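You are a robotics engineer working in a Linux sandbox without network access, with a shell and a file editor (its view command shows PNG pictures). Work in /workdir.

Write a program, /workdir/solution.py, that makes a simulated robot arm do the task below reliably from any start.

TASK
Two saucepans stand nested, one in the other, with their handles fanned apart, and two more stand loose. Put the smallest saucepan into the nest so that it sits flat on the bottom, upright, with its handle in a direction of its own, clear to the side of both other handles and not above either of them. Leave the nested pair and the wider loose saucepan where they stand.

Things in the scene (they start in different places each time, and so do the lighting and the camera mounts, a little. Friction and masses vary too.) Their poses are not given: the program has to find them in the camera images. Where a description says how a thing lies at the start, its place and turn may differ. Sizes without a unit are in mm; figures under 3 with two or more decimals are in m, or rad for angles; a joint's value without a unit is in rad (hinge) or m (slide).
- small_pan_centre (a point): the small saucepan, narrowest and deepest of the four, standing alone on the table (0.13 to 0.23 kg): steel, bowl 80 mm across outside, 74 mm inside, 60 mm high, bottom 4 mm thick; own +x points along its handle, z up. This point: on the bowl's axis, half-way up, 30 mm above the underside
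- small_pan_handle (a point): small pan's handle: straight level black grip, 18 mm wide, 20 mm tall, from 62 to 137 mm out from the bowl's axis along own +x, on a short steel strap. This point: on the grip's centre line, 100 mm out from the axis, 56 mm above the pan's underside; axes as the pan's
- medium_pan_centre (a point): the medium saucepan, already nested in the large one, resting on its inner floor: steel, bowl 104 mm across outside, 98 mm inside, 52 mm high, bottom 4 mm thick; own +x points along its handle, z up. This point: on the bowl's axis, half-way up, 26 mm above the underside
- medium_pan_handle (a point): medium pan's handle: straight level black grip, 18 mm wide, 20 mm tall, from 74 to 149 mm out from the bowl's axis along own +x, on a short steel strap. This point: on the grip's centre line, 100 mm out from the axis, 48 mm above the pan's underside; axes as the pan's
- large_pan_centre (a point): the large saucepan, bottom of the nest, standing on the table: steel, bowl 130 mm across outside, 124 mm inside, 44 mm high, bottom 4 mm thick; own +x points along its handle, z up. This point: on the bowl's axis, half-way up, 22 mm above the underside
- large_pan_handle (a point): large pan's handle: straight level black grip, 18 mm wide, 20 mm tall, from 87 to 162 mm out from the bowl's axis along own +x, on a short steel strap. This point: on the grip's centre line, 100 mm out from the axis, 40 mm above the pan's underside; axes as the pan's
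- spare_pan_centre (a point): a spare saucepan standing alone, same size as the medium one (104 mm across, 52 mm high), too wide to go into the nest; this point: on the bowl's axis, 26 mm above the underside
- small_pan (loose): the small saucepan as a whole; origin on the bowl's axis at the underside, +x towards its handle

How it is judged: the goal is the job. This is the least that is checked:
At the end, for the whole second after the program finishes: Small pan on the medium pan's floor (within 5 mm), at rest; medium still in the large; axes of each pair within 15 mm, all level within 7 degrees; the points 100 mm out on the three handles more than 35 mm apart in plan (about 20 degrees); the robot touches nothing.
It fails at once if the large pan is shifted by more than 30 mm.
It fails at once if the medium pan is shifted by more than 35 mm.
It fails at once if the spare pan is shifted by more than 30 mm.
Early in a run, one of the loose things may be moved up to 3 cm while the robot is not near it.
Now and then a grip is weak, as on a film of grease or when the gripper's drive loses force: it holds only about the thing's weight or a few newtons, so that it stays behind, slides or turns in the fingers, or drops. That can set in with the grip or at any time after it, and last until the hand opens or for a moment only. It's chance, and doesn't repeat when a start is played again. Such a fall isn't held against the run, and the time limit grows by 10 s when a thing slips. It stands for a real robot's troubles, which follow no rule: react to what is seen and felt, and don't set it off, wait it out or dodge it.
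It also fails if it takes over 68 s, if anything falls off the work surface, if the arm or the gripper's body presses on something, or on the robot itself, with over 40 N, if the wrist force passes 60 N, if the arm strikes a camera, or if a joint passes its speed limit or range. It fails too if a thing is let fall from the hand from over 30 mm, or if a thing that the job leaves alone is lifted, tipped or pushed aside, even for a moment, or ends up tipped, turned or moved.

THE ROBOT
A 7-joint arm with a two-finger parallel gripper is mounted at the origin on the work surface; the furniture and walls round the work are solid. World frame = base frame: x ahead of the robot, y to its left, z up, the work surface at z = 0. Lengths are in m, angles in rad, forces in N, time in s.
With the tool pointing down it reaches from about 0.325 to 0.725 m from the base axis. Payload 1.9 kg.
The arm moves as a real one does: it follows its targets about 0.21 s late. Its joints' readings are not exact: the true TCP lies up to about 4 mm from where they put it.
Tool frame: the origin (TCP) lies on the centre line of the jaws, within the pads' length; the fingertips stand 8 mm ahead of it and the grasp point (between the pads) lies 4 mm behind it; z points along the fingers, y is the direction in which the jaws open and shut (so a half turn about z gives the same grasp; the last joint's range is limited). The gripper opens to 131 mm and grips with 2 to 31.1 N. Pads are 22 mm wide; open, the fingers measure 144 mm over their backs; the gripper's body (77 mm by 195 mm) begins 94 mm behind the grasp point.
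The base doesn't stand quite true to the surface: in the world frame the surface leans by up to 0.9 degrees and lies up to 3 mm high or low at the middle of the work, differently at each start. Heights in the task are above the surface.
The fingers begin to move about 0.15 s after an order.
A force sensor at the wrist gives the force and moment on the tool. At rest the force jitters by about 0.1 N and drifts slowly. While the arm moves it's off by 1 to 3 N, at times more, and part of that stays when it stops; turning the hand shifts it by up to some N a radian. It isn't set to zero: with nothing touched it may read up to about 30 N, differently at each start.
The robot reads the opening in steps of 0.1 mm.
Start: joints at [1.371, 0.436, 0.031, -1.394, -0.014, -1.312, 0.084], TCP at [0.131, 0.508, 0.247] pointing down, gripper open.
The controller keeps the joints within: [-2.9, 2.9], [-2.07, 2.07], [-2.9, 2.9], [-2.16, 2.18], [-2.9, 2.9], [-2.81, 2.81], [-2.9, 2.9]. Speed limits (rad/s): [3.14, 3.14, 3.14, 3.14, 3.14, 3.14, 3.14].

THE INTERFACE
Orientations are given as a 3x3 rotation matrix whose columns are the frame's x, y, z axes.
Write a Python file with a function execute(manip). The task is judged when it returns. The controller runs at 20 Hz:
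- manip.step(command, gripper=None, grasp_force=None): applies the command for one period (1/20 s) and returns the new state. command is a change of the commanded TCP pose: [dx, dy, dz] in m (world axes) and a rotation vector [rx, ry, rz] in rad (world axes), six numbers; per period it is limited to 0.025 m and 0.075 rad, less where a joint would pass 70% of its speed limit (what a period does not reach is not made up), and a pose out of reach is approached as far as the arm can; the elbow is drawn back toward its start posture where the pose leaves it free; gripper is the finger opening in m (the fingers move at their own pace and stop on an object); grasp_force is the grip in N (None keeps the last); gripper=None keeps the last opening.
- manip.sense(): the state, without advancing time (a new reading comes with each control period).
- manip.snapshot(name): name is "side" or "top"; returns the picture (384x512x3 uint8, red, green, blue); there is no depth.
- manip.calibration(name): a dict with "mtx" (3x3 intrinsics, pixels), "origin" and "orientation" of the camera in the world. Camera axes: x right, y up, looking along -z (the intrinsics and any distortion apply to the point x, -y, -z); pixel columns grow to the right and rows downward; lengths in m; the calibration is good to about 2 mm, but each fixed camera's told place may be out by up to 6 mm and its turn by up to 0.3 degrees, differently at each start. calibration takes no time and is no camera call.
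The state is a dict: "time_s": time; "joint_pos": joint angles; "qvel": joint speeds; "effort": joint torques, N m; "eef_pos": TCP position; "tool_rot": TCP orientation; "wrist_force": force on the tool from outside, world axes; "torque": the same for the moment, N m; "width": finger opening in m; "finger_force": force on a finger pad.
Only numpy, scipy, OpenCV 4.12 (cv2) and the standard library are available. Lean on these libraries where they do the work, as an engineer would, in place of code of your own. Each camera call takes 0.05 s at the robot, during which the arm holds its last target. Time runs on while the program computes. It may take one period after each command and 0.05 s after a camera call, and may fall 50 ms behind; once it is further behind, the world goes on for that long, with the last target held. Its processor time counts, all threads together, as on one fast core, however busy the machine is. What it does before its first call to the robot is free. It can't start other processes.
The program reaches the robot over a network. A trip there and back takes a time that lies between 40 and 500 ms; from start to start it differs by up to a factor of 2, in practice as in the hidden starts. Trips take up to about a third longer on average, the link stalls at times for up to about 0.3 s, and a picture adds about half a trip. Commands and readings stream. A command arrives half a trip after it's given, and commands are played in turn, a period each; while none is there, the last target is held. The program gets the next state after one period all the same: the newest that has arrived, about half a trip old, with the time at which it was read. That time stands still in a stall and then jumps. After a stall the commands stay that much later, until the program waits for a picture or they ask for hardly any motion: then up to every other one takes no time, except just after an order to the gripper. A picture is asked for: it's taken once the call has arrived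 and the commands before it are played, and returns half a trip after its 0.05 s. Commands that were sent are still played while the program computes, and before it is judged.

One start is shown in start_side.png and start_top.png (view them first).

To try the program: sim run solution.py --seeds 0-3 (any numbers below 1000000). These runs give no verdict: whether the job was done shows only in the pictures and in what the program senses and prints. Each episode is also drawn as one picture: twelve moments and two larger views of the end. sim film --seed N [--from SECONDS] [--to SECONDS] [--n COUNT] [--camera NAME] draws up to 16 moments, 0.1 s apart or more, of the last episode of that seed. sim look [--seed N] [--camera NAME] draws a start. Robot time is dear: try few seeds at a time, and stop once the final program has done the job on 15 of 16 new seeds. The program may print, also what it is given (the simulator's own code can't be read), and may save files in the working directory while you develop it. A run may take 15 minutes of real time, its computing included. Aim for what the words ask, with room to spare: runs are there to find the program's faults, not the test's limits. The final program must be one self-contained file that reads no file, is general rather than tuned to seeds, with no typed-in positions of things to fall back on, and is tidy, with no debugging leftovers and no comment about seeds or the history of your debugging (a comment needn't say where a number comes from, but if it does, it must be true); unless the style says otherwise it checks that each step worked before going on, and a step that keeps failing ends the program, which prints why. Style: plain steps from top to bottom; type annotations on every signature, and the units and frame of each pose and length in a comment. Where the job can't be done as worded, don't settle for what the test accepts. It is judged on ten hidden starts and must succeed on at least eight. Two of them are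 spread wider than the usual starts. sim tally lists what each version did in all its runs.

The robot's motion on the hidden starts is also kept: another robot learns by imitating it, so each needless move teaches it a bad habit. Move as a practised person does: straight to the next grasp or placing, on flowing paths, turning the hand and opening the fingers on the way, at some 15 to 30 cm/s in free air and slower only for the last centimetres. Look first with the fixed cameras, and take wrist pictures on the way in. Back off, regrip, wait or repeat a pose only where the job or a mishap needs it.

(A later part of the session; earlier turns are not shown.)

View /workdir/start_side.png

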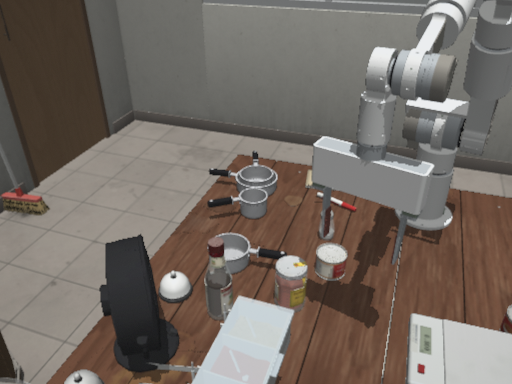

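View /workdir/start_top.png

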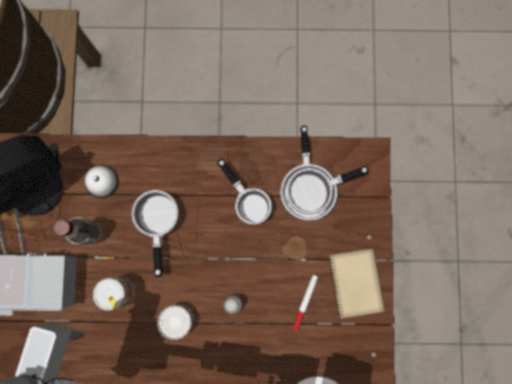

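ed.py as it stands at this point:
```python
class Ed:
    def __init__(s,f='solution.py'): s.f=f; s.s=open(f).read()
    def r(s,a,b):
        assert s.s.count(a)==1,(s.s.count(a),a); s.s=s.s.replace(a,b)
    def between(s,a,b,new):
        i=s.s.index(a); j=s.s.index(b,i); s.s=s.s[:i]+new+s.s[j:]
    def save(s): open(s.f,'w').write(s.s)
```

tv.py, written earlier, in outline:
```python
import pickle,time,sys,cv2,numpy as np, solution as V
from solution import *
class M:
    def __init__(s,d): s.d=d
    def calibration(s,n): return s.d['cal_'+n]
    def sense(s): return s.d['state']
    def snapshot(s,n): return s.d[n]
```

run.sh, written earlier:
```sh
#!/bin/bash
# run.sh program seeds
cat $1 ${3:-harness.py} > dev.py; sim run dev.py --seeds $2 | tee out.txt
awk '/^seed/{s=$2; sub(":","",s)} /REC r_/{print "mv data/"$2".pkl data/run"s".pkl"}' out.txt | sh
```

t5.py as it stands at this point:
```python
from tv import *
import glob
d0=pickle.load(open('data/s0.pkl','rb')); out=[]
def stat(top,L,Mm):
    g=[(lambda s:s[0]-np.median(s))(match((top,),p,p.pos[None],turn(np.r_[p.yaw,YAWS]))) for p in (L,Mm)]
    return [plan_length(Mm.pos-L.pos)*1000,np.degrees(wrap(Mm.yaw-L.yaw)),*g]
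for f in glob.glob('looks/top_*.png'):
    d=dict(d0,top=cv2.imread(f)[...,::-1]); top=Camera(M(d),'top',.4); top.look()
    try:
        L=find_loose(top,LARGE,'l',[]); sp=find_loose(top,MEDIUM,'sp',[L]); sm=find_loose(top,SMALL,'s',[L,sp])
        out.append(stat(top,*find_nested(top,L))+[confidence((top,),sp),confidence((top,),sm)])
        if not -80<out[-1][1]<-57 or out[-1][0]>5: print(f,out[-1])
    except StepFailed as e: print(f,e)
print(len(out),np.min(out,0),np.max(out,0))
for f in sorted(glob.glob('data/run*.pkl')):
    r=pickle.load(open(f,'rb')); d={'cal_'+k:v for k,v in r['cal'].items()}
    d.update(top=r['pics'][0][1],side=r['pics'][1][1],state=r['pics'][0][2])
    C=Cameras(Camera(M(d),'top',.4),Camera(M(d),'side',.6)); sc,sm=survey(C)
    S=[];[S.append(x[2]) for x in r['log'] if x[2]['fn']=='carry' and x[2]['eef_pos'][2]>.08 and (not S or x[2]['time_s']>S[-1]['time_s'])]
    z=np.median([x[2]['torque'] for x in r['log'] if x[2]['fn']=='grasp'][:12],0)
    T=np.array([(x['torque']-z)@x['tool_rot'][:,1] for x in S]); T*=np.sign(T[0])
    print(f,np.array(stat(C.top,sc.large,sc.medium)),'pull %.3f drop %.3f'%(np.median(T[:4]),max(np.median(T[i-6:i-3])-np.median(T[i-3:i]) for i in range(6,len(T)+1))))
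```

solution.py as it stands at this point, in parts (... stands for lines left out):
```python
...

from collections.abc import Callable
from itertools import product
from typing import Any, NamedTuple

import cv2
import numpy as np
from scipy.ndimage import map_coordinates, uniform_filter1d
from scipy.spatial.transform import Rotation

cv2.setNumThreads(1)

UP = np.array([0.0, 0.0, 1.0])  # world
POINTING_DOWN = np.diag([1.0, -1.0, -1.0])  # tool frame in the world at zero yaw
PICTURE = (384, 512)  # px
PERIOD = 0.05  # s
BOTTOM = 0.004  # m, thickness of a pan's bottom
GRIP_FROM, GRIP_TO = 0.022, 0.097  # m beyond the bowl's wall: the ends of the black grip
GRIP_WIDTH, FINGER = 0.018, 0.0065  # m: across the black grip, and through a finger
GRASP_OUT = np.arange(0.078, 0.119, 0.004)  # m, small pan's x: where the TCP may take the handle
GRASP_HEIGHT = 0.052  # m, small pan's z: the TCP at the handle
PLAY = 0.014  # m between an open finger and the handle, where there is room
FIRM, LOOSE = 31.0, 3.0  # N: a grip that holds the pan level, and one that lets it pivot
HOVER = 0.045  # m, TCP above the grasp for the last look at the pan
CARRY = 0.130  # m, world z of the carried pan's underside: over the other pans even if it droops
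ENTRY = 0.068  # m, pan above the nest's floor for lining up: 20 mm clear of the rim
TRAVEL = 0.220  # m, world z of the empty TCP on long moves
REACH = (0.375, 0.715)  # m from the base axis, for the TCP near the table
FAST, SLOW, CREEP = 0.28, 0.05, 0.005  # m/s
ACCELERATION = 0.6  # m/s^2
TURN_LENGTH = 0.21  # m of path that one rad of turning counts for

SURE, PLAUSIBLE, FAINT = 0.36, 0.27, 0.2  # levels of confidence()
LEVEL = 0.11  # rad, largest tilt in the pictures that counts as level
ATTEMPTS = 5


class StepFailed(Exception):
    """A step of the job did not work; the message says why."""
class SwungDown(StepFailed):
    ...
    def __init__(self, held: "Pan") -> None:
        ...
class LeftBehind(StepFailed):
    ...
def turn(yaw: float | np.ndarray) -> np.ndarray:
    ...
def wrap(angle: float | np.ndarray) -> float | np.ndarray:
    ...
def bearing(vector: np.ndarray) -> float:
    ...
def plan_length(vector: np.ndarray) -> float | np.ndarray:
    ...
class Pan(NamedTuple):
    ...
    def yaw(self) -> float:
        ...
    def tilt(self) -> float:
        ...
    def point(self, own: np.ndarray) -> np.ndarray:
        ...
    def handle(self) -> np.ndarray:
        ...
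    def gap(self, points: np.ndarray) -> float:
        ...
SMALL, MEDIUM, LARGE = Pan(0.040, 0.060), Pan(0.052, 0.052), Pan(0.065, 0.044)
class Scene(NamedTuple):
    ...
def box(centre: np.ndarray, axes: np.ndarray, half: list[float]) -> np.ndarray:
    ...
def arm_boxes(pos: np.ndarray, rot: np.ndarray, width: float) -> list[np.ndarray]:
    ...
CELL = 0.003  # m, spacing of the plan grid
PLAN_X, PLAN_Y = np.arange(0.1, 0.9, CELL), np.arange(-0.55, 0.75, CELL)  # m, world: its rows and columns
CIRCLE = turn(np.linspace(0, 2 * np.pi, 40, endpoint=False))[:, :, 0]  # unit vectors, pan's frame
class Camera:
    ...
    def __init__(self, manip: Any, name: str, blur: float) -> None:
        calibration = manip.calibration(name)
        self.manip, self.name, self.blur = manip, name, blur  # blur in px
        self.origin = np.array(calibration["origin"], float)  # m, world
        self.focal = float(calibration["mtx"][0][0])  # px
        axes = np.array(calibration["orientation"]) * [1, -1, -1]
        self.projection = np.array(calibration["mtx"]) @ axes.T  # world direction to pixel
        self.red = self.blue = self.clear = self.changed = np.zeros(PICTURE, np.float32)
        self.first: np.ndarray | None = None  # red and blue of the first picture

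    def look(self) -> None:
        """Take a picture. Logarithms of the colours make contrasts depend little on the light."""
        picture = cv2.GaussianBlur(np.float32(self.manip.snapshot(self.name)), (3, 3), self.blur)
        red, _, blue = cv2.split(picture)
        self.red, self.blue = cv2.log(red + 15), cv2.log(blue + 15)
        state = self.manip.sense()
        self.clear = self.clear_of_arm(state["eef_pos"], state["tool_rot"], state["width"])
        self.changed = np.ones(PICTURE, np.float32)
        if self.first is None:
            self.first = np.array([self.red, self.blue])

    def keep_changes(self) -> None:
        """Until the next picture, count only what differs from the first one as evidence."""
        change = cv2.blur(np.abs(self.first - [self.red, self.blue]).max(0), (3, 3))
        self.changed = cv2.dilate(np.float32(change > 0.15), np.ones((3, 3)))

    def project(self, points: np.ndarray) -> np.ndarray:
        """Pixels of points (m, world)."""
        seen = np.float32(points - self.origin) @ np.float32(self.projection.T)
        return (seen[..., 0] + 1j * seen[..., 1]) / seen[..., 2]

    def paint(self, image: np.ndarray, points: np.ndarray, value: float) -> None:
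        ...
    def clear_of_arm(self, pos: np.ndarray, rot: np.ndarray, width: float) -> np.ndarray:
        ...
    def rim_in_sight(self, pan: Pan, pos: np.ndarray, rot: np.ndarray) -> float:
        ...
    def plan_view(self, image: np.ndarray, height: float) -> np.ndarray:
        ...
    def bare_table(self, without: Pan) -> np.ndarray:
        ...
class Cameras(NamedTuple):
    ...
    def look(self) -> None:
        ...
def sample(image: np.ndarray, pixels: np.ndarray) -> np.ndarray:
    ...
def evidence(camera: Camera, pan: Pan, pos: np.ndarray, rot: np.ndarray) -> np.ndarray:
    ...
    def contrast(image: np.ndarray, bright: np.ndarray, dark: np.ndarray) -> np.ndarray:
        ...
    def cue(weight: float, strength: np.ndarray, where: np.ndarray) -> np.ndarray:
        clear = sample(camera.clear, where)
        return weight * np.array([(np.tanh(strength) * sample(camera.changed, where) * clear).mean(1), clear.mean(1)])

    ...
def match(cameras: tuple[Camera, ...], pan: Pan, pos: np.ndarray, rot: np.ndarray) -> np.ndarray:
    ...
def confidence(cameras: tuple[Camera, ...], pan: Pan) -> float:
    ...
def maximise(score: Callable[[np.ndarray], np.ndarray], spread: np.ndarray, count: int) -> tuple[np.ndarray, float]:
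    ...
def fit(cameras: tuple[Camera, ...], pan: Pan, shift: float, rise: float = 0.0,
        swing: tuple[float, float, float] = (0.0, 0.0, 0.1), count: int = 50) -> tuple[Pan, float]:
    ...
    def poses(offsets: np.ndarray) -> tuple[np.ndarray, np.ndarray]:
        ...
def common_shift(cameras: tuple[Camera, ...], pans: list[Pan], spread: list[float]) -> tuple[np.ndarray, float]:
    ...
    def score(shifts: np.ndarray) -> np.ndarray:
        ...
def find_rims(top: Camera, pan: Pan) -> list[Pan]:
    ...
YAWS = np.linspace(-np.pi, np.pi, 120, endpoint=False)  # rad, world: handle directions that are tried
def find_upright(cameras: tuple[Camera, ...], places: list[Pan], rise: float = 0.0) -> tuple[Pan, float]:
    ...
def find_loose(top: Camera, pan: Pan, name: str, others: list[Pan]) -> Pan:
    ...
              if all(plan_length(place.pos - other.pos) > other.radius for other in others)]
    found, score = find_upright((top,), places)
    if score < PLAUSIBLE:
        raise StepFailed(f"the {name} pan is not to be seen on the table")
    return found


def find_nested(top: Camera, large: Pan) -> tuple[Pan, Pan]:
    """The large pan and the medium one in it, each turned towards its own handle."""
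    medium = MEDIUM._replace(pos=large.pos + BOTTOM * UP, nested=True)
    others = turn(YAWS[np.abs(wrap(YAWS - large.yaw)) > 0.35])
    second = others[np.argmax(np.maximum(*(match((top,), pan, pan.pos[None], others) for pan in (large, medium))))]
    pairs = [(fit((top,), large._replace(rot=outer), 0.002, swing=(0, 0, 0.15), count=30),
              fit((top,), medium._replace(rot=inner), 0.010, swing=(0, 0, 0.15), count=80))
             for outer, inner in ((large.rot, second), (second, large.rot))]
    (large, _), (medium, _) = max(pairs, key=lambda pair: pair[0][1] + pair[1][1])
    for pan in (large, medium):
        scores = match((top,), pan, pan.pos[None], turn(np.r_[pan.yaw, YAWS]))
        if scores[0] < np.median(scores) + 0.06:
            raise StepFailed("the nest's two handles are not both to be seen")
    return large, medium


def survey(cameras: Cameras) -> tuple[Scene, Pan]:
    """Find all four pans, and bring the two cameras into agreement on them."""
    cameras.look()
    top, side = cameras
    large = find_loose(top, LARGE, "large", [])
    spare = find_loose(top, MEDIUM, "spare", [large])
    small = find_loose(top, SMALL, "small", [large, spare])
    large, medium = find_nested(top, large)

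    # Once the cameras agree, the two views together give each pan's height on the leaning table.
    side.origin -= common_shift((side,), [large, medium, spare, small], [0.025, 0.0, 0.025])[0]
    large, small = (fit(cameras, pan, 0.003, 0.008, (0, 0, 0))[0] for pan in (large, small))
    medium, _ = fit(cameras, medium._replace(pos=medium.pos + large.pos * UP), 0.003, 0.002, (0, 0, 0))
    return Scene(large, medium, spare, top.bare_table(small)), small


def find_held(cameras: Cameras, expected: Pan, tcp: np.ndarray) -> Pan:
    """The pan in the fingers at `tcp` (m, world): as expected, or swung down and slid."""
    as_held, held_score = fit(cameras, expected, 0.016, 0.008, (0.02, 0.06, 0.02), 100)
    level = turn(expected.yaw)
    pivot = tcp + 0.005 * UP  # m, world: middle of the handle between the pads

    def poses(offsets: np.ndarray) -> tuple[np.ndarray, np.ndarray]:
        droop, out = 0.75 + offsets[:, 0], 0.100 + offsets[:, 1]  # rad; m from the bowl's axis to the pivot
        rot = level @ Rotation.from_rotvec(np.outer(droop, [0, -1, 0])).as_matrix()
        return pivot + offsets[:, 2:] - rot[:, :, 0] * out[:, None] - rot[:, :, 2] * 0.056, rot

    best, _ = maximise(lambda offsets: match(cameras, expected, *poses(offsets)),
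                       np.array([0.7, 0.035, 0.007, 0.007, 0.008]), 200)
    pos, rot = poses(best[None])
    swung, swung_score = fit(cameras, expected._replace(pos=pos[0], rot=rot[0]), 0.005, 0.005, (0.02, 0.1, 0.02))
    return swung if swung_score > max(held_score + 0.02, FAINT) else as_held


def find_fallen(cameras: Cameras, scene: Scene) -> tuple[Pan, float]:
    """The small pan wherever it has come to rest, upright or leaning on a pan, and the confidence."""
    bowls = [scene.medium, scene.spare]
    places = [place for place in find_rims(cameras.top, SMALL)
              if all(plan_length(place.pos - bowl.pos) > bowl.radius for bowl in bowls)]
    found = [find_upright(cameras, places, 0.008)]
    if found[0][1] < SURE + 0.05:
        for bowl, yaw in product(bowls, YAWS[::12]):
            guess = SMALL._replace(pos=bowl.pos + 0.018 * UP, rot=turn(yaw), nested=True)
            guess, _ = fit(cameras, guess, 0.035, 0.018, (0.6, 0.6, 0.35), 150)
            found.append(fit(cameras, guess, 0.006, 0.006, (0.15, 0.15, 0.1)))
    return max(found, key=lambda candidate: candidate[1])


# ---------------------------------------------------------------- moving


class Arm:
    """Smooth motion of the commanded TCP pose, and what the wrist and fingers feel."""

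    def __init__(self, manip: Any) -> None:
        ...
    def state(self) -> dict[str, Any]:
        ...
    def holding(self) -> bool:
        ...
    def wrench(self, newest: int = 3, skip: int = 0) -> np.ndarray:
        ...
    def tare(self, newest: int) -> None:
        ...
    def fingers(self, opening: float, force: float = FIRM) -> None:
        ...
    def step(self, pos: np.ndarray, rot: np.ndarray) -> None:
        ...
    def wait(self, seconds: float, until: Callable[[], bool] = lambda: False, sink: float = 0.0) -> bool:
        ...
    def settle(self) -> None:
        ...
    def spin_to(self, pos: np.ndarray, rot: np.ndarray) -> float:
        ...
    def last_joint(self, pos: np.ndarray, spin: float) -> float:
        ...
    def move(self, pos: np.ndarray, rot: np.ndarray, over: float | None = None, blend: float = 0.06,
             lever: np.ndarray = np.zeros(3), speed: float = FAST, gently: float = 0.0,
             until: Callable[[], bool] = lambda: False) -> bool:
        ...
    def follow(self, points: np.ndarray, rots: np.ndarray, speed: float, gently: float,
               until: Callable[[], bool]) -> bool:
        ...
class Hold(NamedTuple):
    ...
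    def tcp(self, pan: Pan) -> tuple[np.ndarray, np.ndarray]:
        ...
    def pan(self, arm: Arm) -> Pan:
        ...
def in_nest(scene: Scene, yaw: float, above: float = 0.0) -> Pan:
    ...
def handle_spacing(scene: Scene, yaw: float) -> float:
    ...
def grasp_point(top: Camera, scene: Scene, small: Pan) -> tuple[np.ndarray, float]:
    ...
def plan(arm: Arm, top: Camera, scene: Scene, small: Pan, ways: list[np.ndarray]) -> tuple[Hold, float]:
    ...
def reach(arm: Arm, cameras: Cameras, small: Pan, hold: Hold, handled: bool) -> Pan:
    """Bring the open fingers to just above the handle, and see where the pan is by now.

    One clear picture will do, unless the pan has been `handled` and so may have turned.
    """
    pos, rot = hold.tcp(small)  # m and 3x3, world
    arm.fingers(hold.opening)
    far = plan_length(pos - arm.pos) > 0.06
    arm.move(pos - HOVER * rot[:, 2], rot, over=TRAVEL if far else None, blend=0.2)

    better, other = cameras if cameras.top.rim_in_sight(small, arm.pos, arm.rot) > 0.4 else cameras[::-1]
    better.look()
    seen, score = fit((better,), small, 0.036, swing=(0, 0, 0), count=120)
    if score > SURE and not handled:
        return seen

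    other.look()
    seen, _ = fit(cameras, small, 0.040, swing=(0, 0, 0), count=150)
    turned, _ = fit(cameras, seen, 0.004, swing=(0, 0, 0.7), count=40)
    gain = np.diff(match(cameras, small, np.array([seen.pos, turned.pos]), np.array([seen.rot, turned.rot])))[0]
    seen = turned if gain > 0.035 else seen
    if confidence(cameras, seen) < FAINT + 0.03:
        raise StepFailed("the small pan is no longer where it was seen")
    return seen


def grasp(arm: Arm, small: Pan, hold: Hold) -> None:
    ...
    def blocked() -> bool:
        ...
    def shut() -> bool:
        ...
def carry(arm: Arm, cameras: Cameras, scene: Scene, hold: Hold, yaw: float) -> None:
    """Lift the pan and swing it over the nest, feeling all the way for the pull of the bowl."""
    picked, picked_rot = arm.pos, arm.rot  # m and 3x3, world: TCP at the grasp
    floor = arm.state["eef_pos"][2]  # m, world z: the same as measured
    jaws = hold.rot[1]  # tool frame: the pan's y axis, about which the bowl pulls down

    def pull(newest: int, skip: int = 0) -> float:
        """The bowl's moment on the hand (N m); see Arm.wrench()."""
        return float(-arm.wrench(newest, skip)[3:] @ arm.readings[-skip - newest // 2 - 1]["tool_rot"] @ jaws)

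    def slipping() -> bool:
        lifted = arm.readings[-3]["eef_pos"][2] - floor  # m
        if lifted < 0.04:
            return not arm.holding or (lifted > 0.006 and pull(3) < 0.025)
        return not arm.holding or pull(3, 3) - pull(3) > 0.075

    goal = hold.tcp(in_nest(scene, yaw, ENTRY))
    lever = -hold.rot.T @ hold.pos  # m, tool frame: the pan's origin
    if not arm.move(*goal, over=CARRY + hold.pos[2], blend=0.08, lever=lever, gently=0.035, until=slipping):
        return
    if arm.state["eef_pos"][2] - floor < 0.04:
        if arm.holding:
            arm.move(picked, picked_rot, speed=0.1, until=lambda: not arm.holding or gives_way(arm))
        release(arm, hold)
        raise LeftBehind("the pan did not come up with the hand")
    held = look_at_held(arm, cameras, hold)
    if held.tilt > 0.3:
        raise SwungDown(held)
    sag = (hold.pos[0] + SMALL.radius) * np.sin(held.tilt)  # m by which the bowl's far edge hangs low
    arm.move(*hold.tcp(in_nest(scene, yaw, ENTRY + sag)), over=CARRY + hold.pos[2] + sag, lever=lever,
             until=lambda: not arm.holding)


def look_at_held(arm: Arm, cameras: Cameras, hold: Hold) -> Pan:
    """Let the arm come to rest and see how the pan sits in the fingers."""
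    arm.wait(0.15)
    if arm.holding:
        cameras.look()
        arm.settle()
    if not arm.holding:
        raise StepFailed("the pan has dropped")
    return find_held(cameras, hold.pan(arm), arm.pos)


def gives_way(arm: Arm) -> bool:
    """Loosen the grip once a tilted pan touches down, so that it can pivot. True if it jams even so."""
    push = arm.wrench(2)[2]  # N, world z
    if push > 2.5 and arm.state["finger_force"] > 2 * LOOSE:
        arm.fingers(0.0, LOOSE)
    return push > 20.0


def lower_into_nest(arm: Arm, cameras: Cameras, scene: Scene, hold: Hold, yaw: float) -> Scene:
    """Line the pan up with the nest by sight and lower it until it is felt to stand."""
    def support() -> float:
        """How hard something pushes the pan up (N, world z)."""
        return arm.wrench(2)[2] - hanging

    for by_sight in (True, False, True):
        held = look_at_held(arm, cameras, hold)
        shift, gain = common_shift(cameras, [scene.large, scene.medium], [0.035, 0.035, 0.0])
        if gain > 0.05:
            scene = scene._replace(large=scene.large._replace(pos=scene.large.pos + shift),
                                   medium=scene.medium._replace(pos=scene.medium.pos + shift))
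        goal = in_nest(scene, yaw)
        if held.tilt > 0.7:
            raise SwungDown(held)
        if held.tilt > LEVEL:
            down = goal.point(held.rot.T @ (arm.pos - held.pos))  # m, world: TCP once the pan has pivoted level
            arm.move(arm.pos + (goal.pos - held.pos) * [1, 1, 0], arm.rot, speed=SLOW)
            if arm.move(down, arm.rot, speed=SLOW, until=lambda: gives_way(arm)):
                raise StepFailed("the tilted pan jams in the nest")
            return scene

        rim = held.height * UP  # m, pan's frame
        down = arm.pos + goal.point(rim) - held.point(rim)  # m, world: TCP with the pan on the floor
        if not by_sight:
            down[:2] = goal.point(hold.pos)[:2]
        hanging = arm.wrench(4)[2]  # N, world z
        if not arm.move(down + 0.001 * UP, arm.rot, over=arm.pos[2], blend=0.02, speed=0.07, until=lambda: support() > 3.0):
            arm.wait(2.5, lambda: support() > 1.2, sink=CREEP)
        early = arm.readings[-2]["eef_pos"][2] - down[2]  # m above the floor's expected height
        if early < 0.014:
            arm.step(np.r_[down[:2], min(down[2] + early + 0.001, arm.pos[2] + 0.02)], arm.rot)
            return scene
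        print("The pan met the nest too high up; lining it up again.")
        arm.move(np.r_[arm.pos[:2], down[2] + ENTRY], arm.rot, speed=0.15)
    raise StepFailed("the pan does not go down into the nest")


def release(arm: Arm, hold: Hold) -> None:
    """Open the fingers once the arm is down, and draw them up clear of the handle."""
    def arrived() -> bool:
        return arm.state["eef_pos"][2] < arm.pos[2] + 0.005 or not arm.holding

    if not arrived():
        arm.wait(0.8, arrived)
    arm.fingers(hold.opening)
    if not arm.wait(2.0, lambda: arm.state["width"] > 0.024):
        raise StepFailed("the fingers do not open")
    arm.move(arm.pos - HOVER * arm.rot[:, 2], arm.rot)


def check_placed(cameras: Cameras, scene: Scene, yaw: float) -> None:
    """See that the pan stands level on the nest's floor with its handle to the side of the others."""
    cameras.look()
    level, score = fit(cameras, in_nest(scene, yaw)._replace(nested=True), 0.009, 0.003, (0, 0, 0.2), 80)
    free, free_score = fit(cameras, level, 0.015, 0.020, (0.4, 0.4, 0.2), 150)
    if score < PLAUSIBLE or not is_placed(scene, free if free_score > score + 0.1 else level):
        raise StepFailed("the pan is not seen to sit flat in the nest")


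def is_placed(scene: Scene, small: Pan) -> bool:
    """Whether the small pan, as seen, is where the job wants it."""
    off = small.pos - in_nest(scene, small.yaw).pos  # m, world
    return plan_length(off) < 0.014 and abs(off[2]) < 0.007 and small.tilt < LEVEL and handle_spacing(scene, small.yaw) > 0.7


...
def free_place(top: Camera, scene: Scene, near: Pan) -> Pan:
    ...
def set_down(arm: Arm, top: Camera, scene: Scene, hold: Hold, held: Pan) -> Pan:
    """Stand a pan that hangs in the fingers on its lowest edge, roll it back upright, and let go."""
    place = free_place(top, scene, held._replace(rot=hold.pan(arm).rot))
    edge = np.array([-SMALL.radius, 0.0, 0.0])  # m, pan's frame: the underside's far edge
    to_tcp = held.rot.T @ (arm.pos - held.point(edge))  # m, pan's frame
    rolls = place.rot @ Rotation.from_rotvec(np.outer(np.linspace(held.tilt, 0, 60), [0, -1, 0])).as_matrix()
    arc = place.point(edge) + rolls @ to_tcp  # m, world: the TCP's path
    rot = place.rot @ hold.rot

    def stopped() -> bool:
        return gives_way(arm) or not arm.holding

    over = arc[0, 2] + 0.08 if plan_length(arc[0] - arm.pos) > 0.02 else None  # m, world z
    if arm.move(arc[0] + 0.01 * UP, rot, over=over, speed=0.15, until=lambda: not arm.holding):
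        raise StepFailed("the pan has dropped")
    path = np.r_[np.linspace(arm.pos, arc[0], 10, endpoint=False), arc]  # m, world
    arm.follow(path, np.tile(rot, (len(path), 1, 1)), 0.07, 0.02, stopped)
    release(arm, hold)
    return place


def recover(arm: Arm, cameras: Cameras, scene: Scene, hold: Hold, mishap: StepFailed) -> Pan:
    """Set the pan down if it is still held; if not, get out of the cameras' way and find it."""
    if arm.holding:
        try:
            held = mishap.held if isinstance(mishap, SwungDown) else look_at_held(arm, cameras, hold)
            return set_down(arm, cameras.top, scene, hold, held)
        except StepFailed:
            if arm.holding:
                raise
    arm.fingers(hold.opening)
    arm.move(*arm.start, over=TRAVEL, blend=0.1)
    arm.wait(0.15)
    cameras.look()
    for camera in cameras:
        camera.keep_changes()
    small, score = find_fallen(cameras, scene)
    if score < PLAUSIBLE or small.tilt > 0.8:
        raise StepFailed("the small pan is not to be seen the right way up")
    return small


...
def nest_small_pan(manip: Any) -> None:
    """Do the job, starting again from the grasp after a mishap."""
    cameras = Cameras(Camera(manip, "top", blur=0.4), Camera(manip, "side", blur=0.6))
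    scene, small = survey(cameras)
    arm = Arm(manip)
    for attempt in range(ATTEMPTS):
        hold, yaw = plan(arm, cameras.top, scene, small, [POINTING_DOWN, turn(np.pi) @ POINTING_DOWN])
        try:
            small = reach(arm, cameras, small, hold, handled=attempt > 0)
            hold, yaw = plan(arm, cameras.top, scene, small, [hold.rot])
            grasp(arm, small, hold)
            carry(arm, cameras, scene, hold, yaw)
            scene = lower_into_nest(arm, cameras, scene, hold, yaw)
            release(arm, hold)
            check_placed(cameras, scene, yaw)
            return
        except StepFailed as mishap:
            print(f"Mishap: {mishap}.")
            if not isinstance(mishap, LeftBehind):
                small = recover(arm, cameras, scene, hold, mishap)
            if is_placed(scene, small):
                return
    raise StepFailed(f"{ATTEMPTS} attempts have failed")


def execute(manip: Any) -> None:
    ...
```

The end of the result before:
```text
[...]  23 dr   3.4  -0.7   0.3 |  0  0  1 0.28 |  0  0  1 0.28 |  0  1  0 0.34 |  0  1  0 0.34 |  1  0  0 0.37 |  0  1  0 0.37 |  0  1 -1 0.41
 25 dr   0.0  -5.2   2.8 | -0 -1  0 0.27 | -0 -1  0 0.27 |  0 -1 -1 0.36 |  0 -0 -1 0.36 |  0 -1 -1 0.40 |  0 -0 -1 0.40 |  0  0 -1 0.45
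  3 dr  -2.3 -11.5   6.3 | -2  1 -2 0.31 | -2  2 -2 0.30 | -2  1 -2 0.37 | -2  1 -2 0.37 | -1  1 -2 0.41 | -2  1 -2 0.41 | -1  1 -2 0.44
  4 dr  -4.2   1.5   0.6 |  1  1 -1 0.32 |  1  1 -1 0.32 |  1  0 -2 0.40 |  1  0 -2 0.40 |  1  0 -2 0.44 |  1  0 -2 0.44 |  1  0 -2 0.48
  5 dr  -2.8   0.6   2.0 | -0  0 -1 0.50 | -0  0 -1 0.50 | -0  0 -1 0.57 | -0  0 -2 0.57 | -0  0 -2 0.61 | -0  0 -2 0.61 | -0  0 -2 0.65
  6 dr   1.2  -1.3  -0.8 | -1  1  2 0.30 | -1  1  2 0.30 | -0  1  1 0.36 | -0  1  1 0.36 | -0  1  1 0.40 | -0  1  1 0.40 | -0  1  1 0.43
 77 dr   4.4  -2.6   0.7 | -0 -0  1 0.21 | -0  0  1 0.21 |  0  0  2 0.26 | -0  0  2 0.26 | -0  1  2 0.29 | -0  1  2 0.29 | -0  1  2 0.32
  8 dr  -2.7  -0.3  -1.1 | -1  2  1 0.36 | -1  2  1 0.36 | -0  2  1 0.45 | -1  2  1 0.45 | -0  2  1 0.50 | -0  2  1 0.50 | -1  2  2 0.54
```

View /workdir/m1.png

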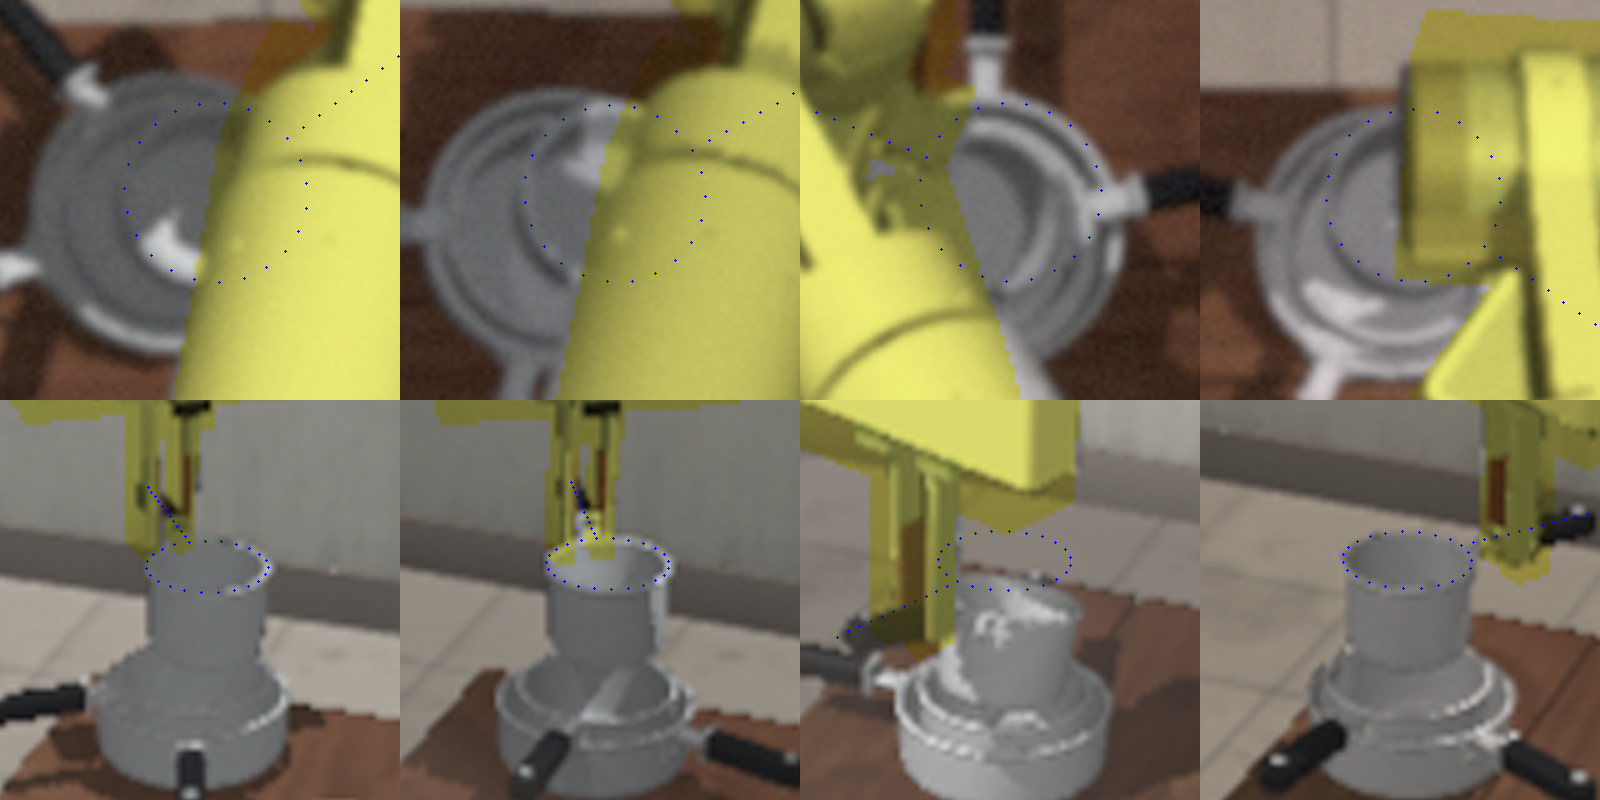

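```bash
cd /workdir; python3 - <<'E'
from ed import Ed
e=Ed('sol_t.py'); e.f='solution.py'
e.r("\nKK,FF,OO=6,0,.7",""); e.r("KK * strength","8 * strength"); e.s=e.s.replace(", rim, FF)",", rim, faint=0.5)"); e.r("/ OO","/ 0.4")
e.r("SURE, PLAUSIBLE, FAINT = 0.36, 0.27, 0.2","SURE, PLAUSIBLE, FAINT = 0.45, 0.35, 0.25")
e.between("def find_held(","def find_fallen(",'''def find_held(cameras: Cameras, expected: Pan, tcp: np.ndarray) -> tuple[Pan, float]:
    """The pan in the fingers at `tcp` (m, world), level or swung about the jaws' axis, and the confidence.

    Poses far from the expected one need more evidence, as the arm may hide or shade much of the pan.
    """
    level = turn(expected.yaw)
    pivot = tcp + 0.004 * UP  # m, world: middle of the handle between the pads
    own = expected.rot.T @ (pivot - expected.pos)  # m, pan's frame: the same point

    def poses(guesses: np.ndarray) -> tuple[np.ndarray, np.ndarray]:
        """Each guess: droop (rad), slide along the handle (m), and the cameras' error (m, world)."""
        rot = level @ Rotation.from_rotvec(np.outer(guesses[:, 0], [0, -1, 0])).as_matrix()
        return pivot + guesses[:, 2:] - rot @ own - rot[:, :, 0] * guesses[:, 1:2], rot

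    def search(droop: float, droop_range: float, slide: float) -> tuple[Pan, float]:
        def score(offsets: np.ndarray) -> np.ndarray:
            guesses = centre + offsets
            surprise = ((guesses[:, 1:] / [0.020, 0.006, 0.006, 0.003]) ** 2).sum(1)
            return match(cameras, expected, *poses(guesses)) - 0.003 * surprise

        centre = np.array([droop, slide / 2, 0, 0, 0])
        best, value = maximise(score, np.array([droop_range, slide / 2, 0.012, 0.015, 0.008]), 90)
        pos, rot = poses(centre + best[None])
        return expected._replace(pos=pos[0], rot=rot[0]), value

    held, held_score = search(0.0, 0.03, 0.0)
    if confidence(cameras, held) < SURE + 0.05:
        swung, swung_score = max((search(droop, 0.15, 0.03 * abs(droop)) for droop in np.arange(-0.15, 1.4, 0.25)),
                                 key=lambda candidate: candidate[1])
        held = swung if swung_score > held_score + 0.012 else held
    return held, confidence(cameras, held)


def track_nest(cameras: Cameras, scene: Scene) -> Scene:
    """The scene with the nest where the latest pictures show it, should it have been moved."""
    shift, gain = common_shift(cameras, [scene.large, scene.medium], [0.033, 0.033, 0.0])  # m, world
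    if gain < 0.025:
        return scene
    large, medium = (pan._replace(pos=pan.pos + shift) for pan in (scene.large, scene.medium))
    return scene._replace(large=large, medium=medium)


''')
e.between("    bowls = [scene.medium","# ---------------------------------------------------------------- moving",'''    bowls = [scene.medium, scene.spare]
    for camera in cameras:
        camera.ignore_handles([scene.large, *bowls])
    places = [place for place in find_rims(cameras.top, SMALL)
              if all(plan_length(place.pos - bowl.pos) > bowl.radius for bowl in bowls)]
    upright, leaning = [find_upright(cameras, places, 0.008)], []
    for bowl, yaw in product(bowls, YAWS[::12]):
        inside = SMALL._replace(pos=bowl.pos + BOTTOM * UP, rot=turn(yaw), nested=True)
        upright.append(fit(cameras, inside, 0.012, 0.003, (0, 0, 0.35)))
        guess, _ = fit(cameras, inside._replace(pos=inside.pos + 0.014 * UP), 0.035, 0.018, (0.6, 0.6, 0.35), 200)
        leaning.append(fit(cameras, guess, 0.006, 0.006, (0.15, 0.15, 0.1)))
    found = upright + [(pan, score - 0.05) for pan, score in leaning]
    return max(((pan, score * shows_handle(cameras.top, pan)) for pan, score in found), key=lambda candidate: candidate[1])


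''')
e.r("        self.first: np.ndarray | None = None  # red and blue of the first picture\n","")
e.between("        if self.first is None:","    def project(",'''
    def ignore_handles(self, pans: list[Pan]) -> None:
        """Until the next picture, don't count these pans' handles as evidence for another pan."""
        for pan in pans:
            self.paint(self.changed, box(pan.handle().mean(0), pan.rot, [0.050, 0.016, 0.014]), 0)

''')
e.s=e.s.replace("self.changed","self.counted").replace("camera.changed","camera.counted")
e.between("def find_nested(","def survey(",'''def shows_handle(top: Camera, pan: Pan) -> bool:
    """Whether the pan's handle shows clearly better where it is than in most other directions."""
    scores = match((top,), pan, pan.pos[None], pan.rot @ turn(np.r_[0, YAWS[::4]]))
    return bool(scores[0] > np.median(scores) + 0.055)


def find_nested(top: Camera, large: Pan) -> tuple[Pan, Pan]:
    """The large pan and the medium one in it, each turned towards its own handle."""
    def candidates(pan: Pan, shift: float) -> list[tuple[Pan, float]]:
        """The pan fitted, within +-shift m, to each of the three likeliest handles."""
        scores = match((top,), pan, pan.pos[None], turn(YAWS))
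        peaks = np.argsort(-scores * (scores == maximum_filter1d(scores, 7, mode="wrap")))[:3]
        return [fit((top,), pan._replace(rot=rot), shift) for rot in turn(YAWS[peaks])]

    medium = MEDIUM._replace(pos=large.pos + BOTTOM * UP, nested=True)
    pairs = [(outer_score + inner_score, outer, inner)
             for (outer, outer_score), (inner, inner_score) in product(candidates(large, 0.002), candidates(medium, 0.010))
             if abs(wrap(outer.yaw - inner.yaw)) > 0.3]
    _, large, medium = max(pairs, key=lambda pair: pair[0])
    if not (shows_handle(top, large) and shows_handle(top, medium)):
        raise StepFailed("the nest's two handles are not both to be seen")
    return large, medium


''')
e.r("import map_coordinates, uniform","import map_coordinates, maximum_filter1d, uniform")
e.r("    large, medium = find_nested(top, large)\n","    large, medium = find_nested(top, large)\n")
e.r("FAINT + 0.03","FAINT + 0.05")
# carry / lowering
e.r("    held = look_at_held(arm, cameras, hold)\n    if held.tilt > 0.3:","    if plan_length(arm.pos - goal[0]) < 0.02:\n        return\n    held, _ = look_at_held(arm, cameras, hold)\n    if held.tilt > 0.3:")
e.r("def look_at_held(arm: Arm, cameras: Cameras, hold: Hold) -> Pan:\n    \"\"\"Let the arm come to rest and see how the pan sits in the fingers.","def look_at_held(arm: Arm, cameras: Cameras, hold: Hold) -> tuple[Pan, float]:\n    \"\"\"Let the arm come to rest and see how the pan sits in the fingers; also the confidence.")
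e.between("def lower_into_nest(","def release(",'''def lower_into_nest(arm: Arm, cameras: Cameras, scene: Scene, hold: Hold, yaw: float) -> Scene:
    """Line the pan up with the nest by sight and lower it until it is felt to stand."""
    def support() -> float:
        """How hard something pushes the pan up (N, world z)."""
        return arm.wrench(2)[2] - hanging[2]

    def bumped() -> bool:
        return support() > 3.0 or np.linalg.norm(arm.wrench(2)[3:] - hanging[3:]) > 0.12

    for trust in (1.0, 0.3, 1.0):  # share of the seen misalignment that is corrected
        held, score = look_at_held(arm, cameras, hold)
        scene = track_nest(cameras, scene)
        goal = in_nest(scene, held.yaw)
        if held.tilt > 0.7:
            raise SwungDown(held)
        if held.tilt > LEVEL:
            lower_tilted(arm, held, goal)
            return scene

        rim = held.height * UP  # m, pan's frame
        down = arm.pos + goal.point(rim) - held.point(rim)  # m, world: TCP with the pan on the floor
        down[:2] += (1 - trust) * (goal.point(hold.pos) - down)[:2]
        hanging = arm.wrench(3)  # N and N m, world
        speed = 0.08 if score > FAINT + 0.05 and trust == 1.0 else 0.035  # m/s
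        if not arm.move(down + 0.001 * UP, arm.rot, over=arm.pos[2], blend=0.02, speed=speed, until=bumped):
            arm.wait(2.5, lambda: support() > 1.2, sink=CREEP)
        early = arm.readings[-2]["eef_pos"][2] - down[2]  # m above the floor's expected height
        if early < 0.014:
            arm.step(np.r_[down[:2], min(down[2] + early + 0.001, arm.pos[2] + 0.02)], arm.rot)
            return scene
        print("Something was felt above the nest's floor; lining the pan up again.")
        arm.move(np.r_[arm.pos[:2], down[2] + ENTRY], arm.rot, speed=0.15)
    raise StepFailed("the pan does not go down into the nest")


''')
e.r("def lower_into_nest(arm: Arm, cameras: Cameras, scene: Scene, hold: Hold, yaw: float)",'''def lower_tilted(arm: Arm, held: Pan, goal: Pan) -> None:
    """Feed a pan that sits askew in the fingers into the nest, and let it pivot level on the floor."""
    down = goal.point(held.rot.T @ (arm.pos - held.pos))  # m, world: TCP once the pan stands level
    arm.move(arm.pos + (goal.pos - held.pos) * [1, 1, 0], arm.rot, speed=SLOW)
    if arm.move(down, arm.rot, speed=SLOW, until=lambda: not arm.holding or gives_way(arm)):
        raise StepFailed("the tilted pan did not go down into the nest")
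    arm.fingers(0.0, LOOSE)


def lower_into_nest(arm: Arm, cameras: Cameras, scene: Scene, hold: Hold)''')
e.r("lower_into_nest(arm, cameras, scene, hold, yaw)","lower_into_nest(arm, cameras, scene, hold)")
e.r("    def bumped() -> bool:\n        return support() > 3.0 or np.linalg.norm(arm.wrench(2)[3:] - hanging[3:]) > 0.12\n\n","")
e.r("until=bumped)","until=lambda: support() > 2.0)")
e.r("        early = arm.readings","        if not arm.holding:\n            raise StepFailed(\"the pan has dropped\")\n        early = arm.readings")
e.r("    cameras.look()\n    level, score","    cameras.look()\n    scene = track_nest(cameras, scene)\n    level, score")
e.r("0.009, 0.003, (0, 0, 0.2), 80)","0.010, 0.003, (0, 0, 0.2), 80)")
e.r("    if score < PLAUSIBLE or not is_placed","    if score < FAINT or not is_placed")
e.r("plan_length(off) < 0.014","plan_length(off) < 0.02")
e.r("mishap: StepFailed) -> Pan:","mishap: StepFailed) -> tuple[Scene, Pan]:")
e.r("else look_at_held(arm, cameras, hold)\n            return set_down","else look_at_held(arm, cameras, hold)[0]\n            return scene, set_down")
e.r("    for camera in cameras:\n        camera.keep_changes()\n","    scene = track_nest(cameras, scene)\n")
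e.r('right way up")\n    return small','right way up")\n    return scene, small')
e.r("                small = recover(","                scene, small = recover(")
e.r("np.linspace(held.tilt, 0, 60)","np.linspace(droop, 0, 60)")
e.r("    rolls = place.rot","    droop = max(np.arctan2(held.rot[2, 0], held.rot[2, 2]), 0.02)  # rad\n    rolls = place.rot")
e.save()
E
cat > t7.py <<'E'
from tv import *
import glob
np.set_printoptions(precision=1); ims=[]
for f in sorted(glob.glob('data/run*.pkl')):
    s=int(f[8:-4])
    if sys.argv[1:] and str(s) not in sys.argv: continue
    r=pickle.load(open(f,'rb')); d={'cal_'+k:v for k,v in r['cal'].items()}
    d.update(top=r['pics'][0][1],side=r['pics'][1][1],state=r['pics'][0][2])
    C=Cameras(Camera(M(d),'top',.4),Camera(M(d),'side',.6)); sc,sm=survey(C)
    g=[x[2] for x in r['log'] if x[2]['fn']=='carry'][0]; fl=np.round(wrap(sm.yaw-bearing(g['tool_rot'][:,0]))/np.pi)*np.pi
    n,p,st,_=r['pics'][2]; d[n]=p; d['state']=st; c=getattr(C,n); c.look(); a,v=fit((c,),sm,.036,swing=(0,0,0),count=120)
    null=max(fit((c,),sm._replace(pos=a.pos+turn(y)@[.036,0,0]),.018,swing=(0,0,0))[1] for y in np.arange(0,6,1.))
    print(s,'reach %.2f null %.2f'%(v,null),end=' ')
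    P=r['pics']
    for i in range(2,len(P)-1):
        if P[i][0]!='top' or P[i+1][0]!='side' or P[i][2]['fn']=='reach' or P[i][3]!=P[i+1][3]: continue
        st=P[i+1][2]; d.update(top=P[i][1],side=P[i+1][1],state=st); C.look(); t=time.process_time()
        if .012<st['width']<.02:
            if st['time_s']>30: fl=np.pi
            rot=turn(bearing(st['tool_rot'][:,0])+fl); ex=SMALL._replace(pos=st['eef_pos']-rot@[.118 if s==9 else .078,0,.052],rot=rot)
            p,c=find_held(C,ex,st['eef_pos']); print('| held',(p.pos-ex.pos)*1e3,'t%.0f %.2f'%(np.degrees(p.tilt),c),end='')
        elif st['fn']=='recover':
            s2=track_nest(C,sc); p,c=find_fallen(C,s2); print('| fallen',p.pos*1e3,'t%.0f %.2f'%(np.degrees(p.tilt),c),is_placed(s2,p),'%.1fs'%(time.process_time()-t),end='')
        else:
            try: check_placed(C,sc,bearing(st['tool_rot'][:,0])+fl); print('| ok',end='')
            except StepFailed: print('| NOT PLACED',end='')
            continue
        if p.tilt>.06 or c<.3:
            cam=C.side; z=cam.project(p.pos+.03*UP); x,y=int(z.real),int(z.imag); ims.append(cv2.putText(draw(d['side'],cam,[p],4)[4*y-150:4*y+150,4*x-150:4*x+150].copy(),f"{s} {st['time_s']:.0f}",(5,20),0,.6,(0,255,0),2))
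    print()
ims+=[ims[0]*0]*(-len(ims)%6)
cv2.imwrite('m1.png',np.vstack([np.hstack(ims[i:i+6]) for i in range(0,len(ims),6)]))
E
export OPENBLAS_NUM_THREADS=1; python3 t7.py; python3 t5.py | grep -v data/run
```

View /workdir/m1.png

```text
0 reach 0.55 null 0.20 | held [-0.1  0.2 -2.6] t2 0.48| ok
1 reach 0.71 null 0.32 | held [-4.2  6.6 -0.8] t1 0.49| held [-4.2  2.5 -2.2] t1 0.47| ok
10 reach 0.59 null 0.18 | held [ -1.2  20.8 -27.3] t20 0.36| ok
100 reach 0.49 null 0.19 | held [-1.8 -8.8  4.4] t1 0.57| ok
101 reach 0.59 null 0.28 | held [-0.2 -0.9  0.5] t1 0.64| ok
102 reach 0.58 null 0.19 | held [2.9 2.8 0.1] t0 0.44| ok
103 reach 0.65 null 0.24 | held [ 7.4 19.9 -6.9] t6 0.52| ok
104 reach 0.55 null 0.21 | held [ -3.1 -11.4  -2.2] t2 0.27| held [-10.3   6.6  22.7] t15 0.27| ok| fallen [534.  -83.    6.5] t0 0.54 True 1.5s| NOT PLACED| held [-11.1   3.2  15.9] t11 0.29| ok| fallen [531.3 -84.1   6.3] t0 0.56 True 1.5s| held [-2.  -1.5 -2. ] t1 0.26| ok
105 reach 0.66 null 0.29 | held [ 3.  -4.3 -3.5] t1 0.50| ok
106 reach 0.53 null 0.16 | held [  0.  -11.3   3.9] t1 0.39| ok
107 reach 0.70 null 0.24 | held [-2.5 -5.7  2.4] t0 0.55| ok
11 reach 0.47 null 0.18 | held [  3.5  20.5 -15.6] t13 0.29| held [  3.3  20.1 -15.7] t13 0.28
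13 reach 0.48 null 0.21 | fallen [563.3 221.3  -8. ] t0 0.32 False 1.5s
14 reach 0.71 null 0.26 | NOT PLACED| fallen [544.2  45.9   0.6] t0 0.65 False 1.5s| held [ 0.1  0.7 -1.1] t0 0.57| ok
15 reach 0.60 null 0.21 | held [  3.3  49.3 -45.8] t48 0.27| held [  2.7  49.4 -47. ] t47 0.28| held [-0.1  0.  -3.1] t1 0.57| ok
2 reach 0.49 null 0.20 | held [-2.4 -2.1  2.1] t0 0.54| held [-1.7 -4.7  1.7] t0 0.52| ok
20 reach 0.61 null 0.19 | held [ 1.4 -3.   1.2] t0 0.59| ok
23 reach 0.48 null 0.28 | held [ 2.3 -1.2  0.4] t2 0.41| ok
25 reach 0.67 null 0.22 | held [-0.5 -4.3  1.9] t1 0.41| ok
3 reach 0.54 null 0.17 | held [ -3.3 -11.    3.7] t0 0.41| ok
4 reach 0.69 null 0.28 | held [-2.9  1.7 -1.4] t1 0.44| ok
5 reach 0.56 null 0.23 | held [-2.9  0.7  0.5] t0 0.61| ok
52 reach 0.58 null 0.22 | held [-6.4 -8.7 -9.7] t8 0.44| held [-7.8 -8.3 -9.6] t9 0.41| ok
6 reach 0.58 null 0.22 | held [0.8 0.2 0.8] t0 0.40| ok
7 reach 0.61 null 0.22 | ok| ok
77 reach 0.61 null 0.24 | held [ 3.7 -3.1  2.1] t1 0.30| ok
8 reach 0.32 null 0.19 | held [-3.2  1.9  0.1] t0 0.49| ok
9 reach 0.62 null 0.22 | held [ 12.7   3.7 -29.8] t15 0.47| held [ 21.9 -16.8 -48. ] t25 0.39| ok
looks/top_59.png [np.float64(8.070045926147108), np.float64(-57.98616465231696), np.float32(0.19188166), np.float32(0.18569693), 0.5950787663459778, 0.571459174156189]
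140 [  0.508 -77.907   0.126   0.085   0.505   0.499] [  8.07  -57.986   0.238   0.2     0.687   0.705]
```

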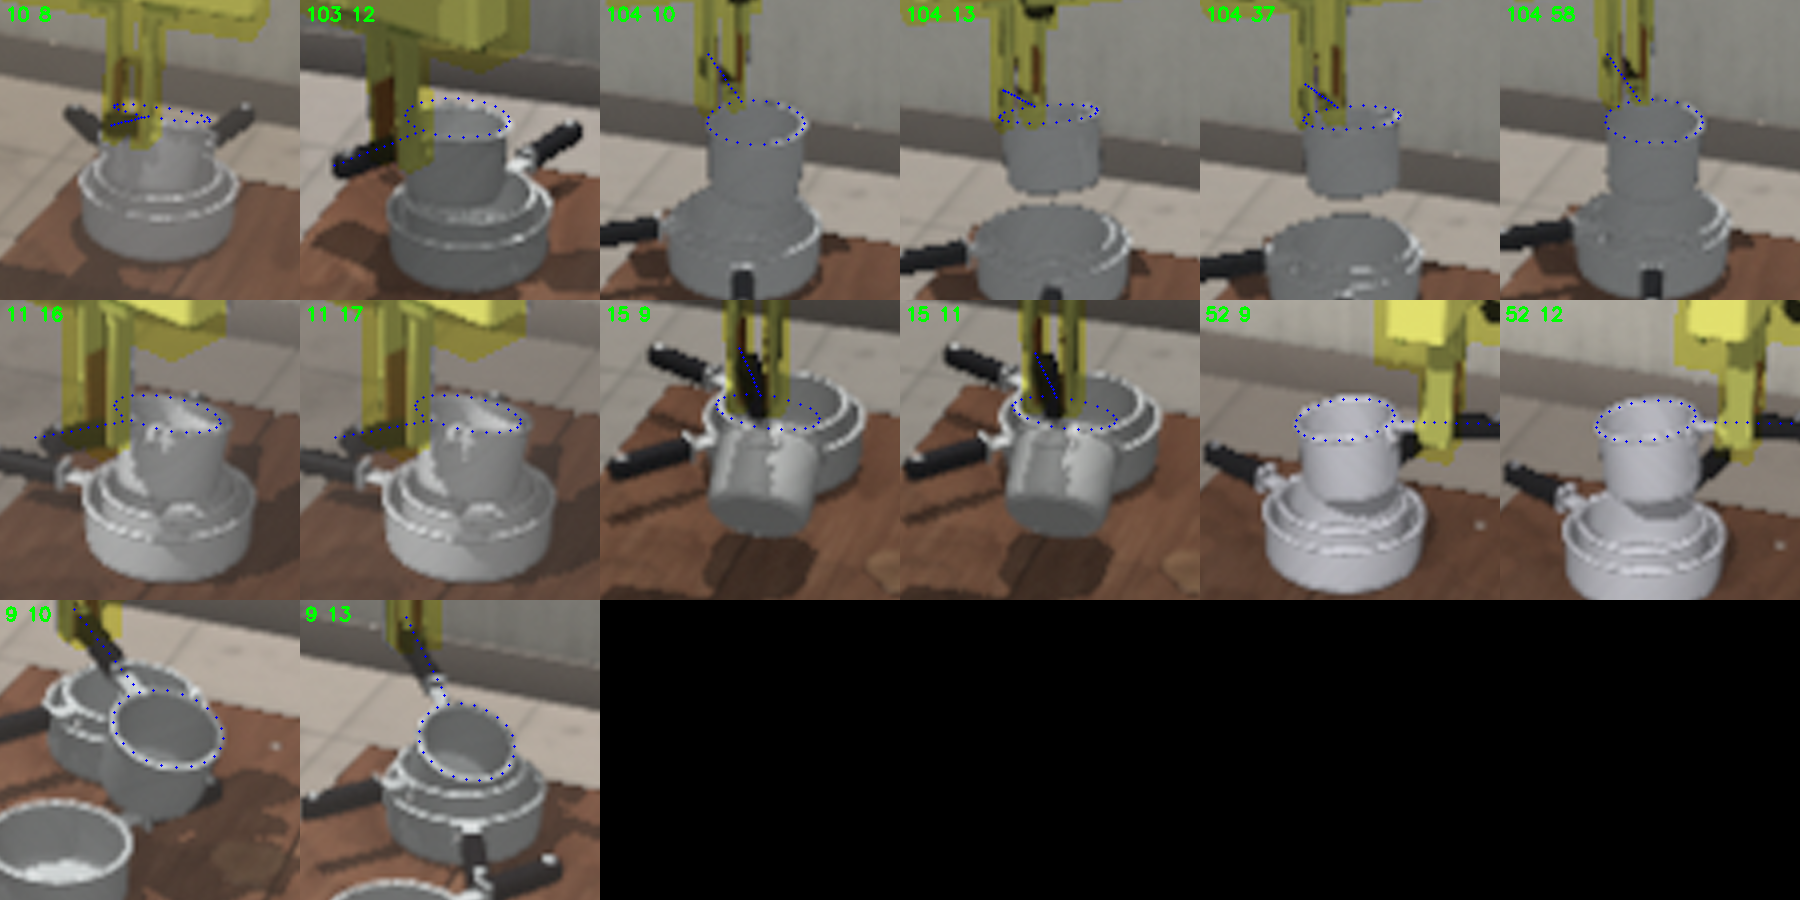

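```bash
cd /workdir; python3 - <<'E'
from ed import Ed
e=Ed()
e.r("search(0.0, 0.03, 0.0)","search(0.0, 0.01, 0.0)")
e.r("fit(cameras, medium._replace(pos=medium.pos + large.pos * UP), 0.003, 0.002, (0, 0, 0))","fit(cameras, medium._replace(pos=large.pos + BOTTOM * UP), 0.010, 0.002, count=100)")
e.save()
e=Ed('t7.py')
e.r("            try: check_placed","            s2=track_nest(C,sc); l,a=fit(C,in_nest(s2,bearing(st['tool_rot'][:,0])+fl)._replace(nested=True),.01,.003,(0,0,.2),80); print('| %.2f %.2f'%(a,fit(C,l,.015,.02,(.4,.4,.2),150)[1]),end='')\n            try: check_placed")
e.save()
E
export OPENBLAS_NUM_THREADS=1; python3 t7.py 104 7 77 106 0 3 14 52; ./run.sh solution.py 104,59,58 | grep -v -E "REC|drawn"
```

```text
0 reach 0.55 null 0.20 | held [ 0.2 -0.4 -2.4] t1 0.46| 0.41 0.43| ok
104 reach 0.55 null 0.21 | held [-6.5 -3.9 -0.2] t0 0.25| held [-10.3   6.6  22.7] t15 0.27| 0.32 0.32| ok| fallen [534.  -82.9   6.7] t0 0.54 True 1.5s| 0.06 0.20| NOT PLACED| held [-11.1   3.2  15.9] t11 0.29| 0.32 0.32| ok| fallen [531.2 -84.    6.3] t0 0.56 True 1.5s| held [-2.4 -1.  -1.9] t1 0.26| 0.33 0.34| ok
106 reach 0.53 null 0.16 | held [  0.2 -11.6   3.8] t0 0.39| 0.47 0.47| ok
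14 reach 0.71 null 0.26 | 0.13 0.28| NOT PLACED| fallen [544.2  45.9   0.6] t0 0.65 False 1.5s| held [ 0.1  0.4 -1. ] t0 0.57| 0.62 0.62| ok
3 reach 0.54 null 0.17 | held [ -3.4 -10.1   4. ] t0 0.41| 0.41 0.46| ok
52 reach 0.58 null 0.22 | held [-6.4 -8.7 -9.7] t8 0.44| held [-7.8 -8.3 -9.6] t9 0.41| 0.52 0.52| ok
7 reach 0.61 null 0.22 | 0.48 0.53| ok| 0.45 0.46| ok
77 reach 0.61 null 0.24 | held [ 4.  -2.6  2.1] t1 0.29| 0.37 0.42| ok
seed 104: ran (16.71 s, 0.55 s of it while the program computed)
  peaks (forces smoothed over 0.04 s; joint_speed as a share of its limit): {'wrist_N': 3.31, 'joint_speed': 0.27}
  printed:
      0.9 survey: L Pan([545.8 -92.8  -1.3] yaw 109 tilt 0.0) M Pan([544.3 -92.8   3.1] yaw 38 tilt 0.0) Pan([439.3 225.9   0.2] yaw 82 tilt 0.0)
      0.9 plan: hold+1 out 0.078 open 0.046 -0.942
      3.5 fit: Pan([438.8 225.5   0.2] yaw 82 tilt 0.0) 0.551
      3.5 plan: hold+1 out 0.078 open 0.046 -0.942
     15.3 fit: Pan([546.  -94.2   6.6] yaw -53 tilt 0.0) 0.344
     15.3 fit: Pan([544.6 -94.7   6.9] yaw -53 tilt 1.5) 0.345
    Done: the small pan sits in the nest.
seed 59: ran (14.98 s, 0.39 s of it while the program computed)
  peaks (forces smoothed over 0.04 s; joint_speed as a share of its limit): {'wrist_N': 7.38, 'joint_speed': 0.34}
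  printed:
      0.9 survey: L Pan([467.1 -39.3   1.9] yaw -66 tilt 0.0) M Pan([463.9 -36.4   7.4] yaw -127 tilt 0.0) Pan([555.8 111.3   0.4] yaw 173 tilt 0.0)
      0.9 plan: hold-1 out 0.078 open 0.046 2.932
      4.1 fit: Pan([568.8 119.3   0.4] yaw 173 tilt 0.0) 0.702
      4.1 plan: hold-1 out 0.078 open 0.046 2.932
     13.6 fit: Pan([462.9 -35.1  11.6] yaw 169 tilt 0.0) 0.658
     13.6 fit: Pan([462.7 -36.5  11.9] yaw 169 tilt 1.5) 0.665
    Done: the small pan sits in the nest.
seed 58: ran (17.61 s, 0.9 s of it while the program computed)
  peaks (forces smoothed over 0.04 s; joint_speed as a share of its limit): {'wrist_N': 7.94, 'joint_speed': 0.38}
  printed:
      0.9 survey: L Pan([522.9  77.5   0.1] yaw 16 tilt 0.0) M Pan([525.2  75.5   2.9] yaw -59 tilt 0.0) Pan([526.8 311.7   0.6] yaw -90 tilt 0.0)
      0.9 plan: hold-1 out 0.078 open 0.046 -1.990
      4.0 fit: Pan([521.3 297.7   0.6] yaw -90 tilt 0.0) 0.427
      4.5 fit: Pan([521.3 298.    0.6] yaw -90 tilt 0.0) 0.436
      4.5 fit: Pan([521.3 298.    0.6] yaw -90 tilt 0.0) 0.436
      4.5 plan: hold-1 out 0.078 open 0.044 -1.990
     16.1 fit: Pan([527.7  75.4   5.9] yaw -113 tilt 0.0) 0.361
     16.1 fit: Pan([518.9  93.1  14.9] yaw -110 tilt 4.5) 0.385
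    Done: the small pan sits in the nest.
3 run
```

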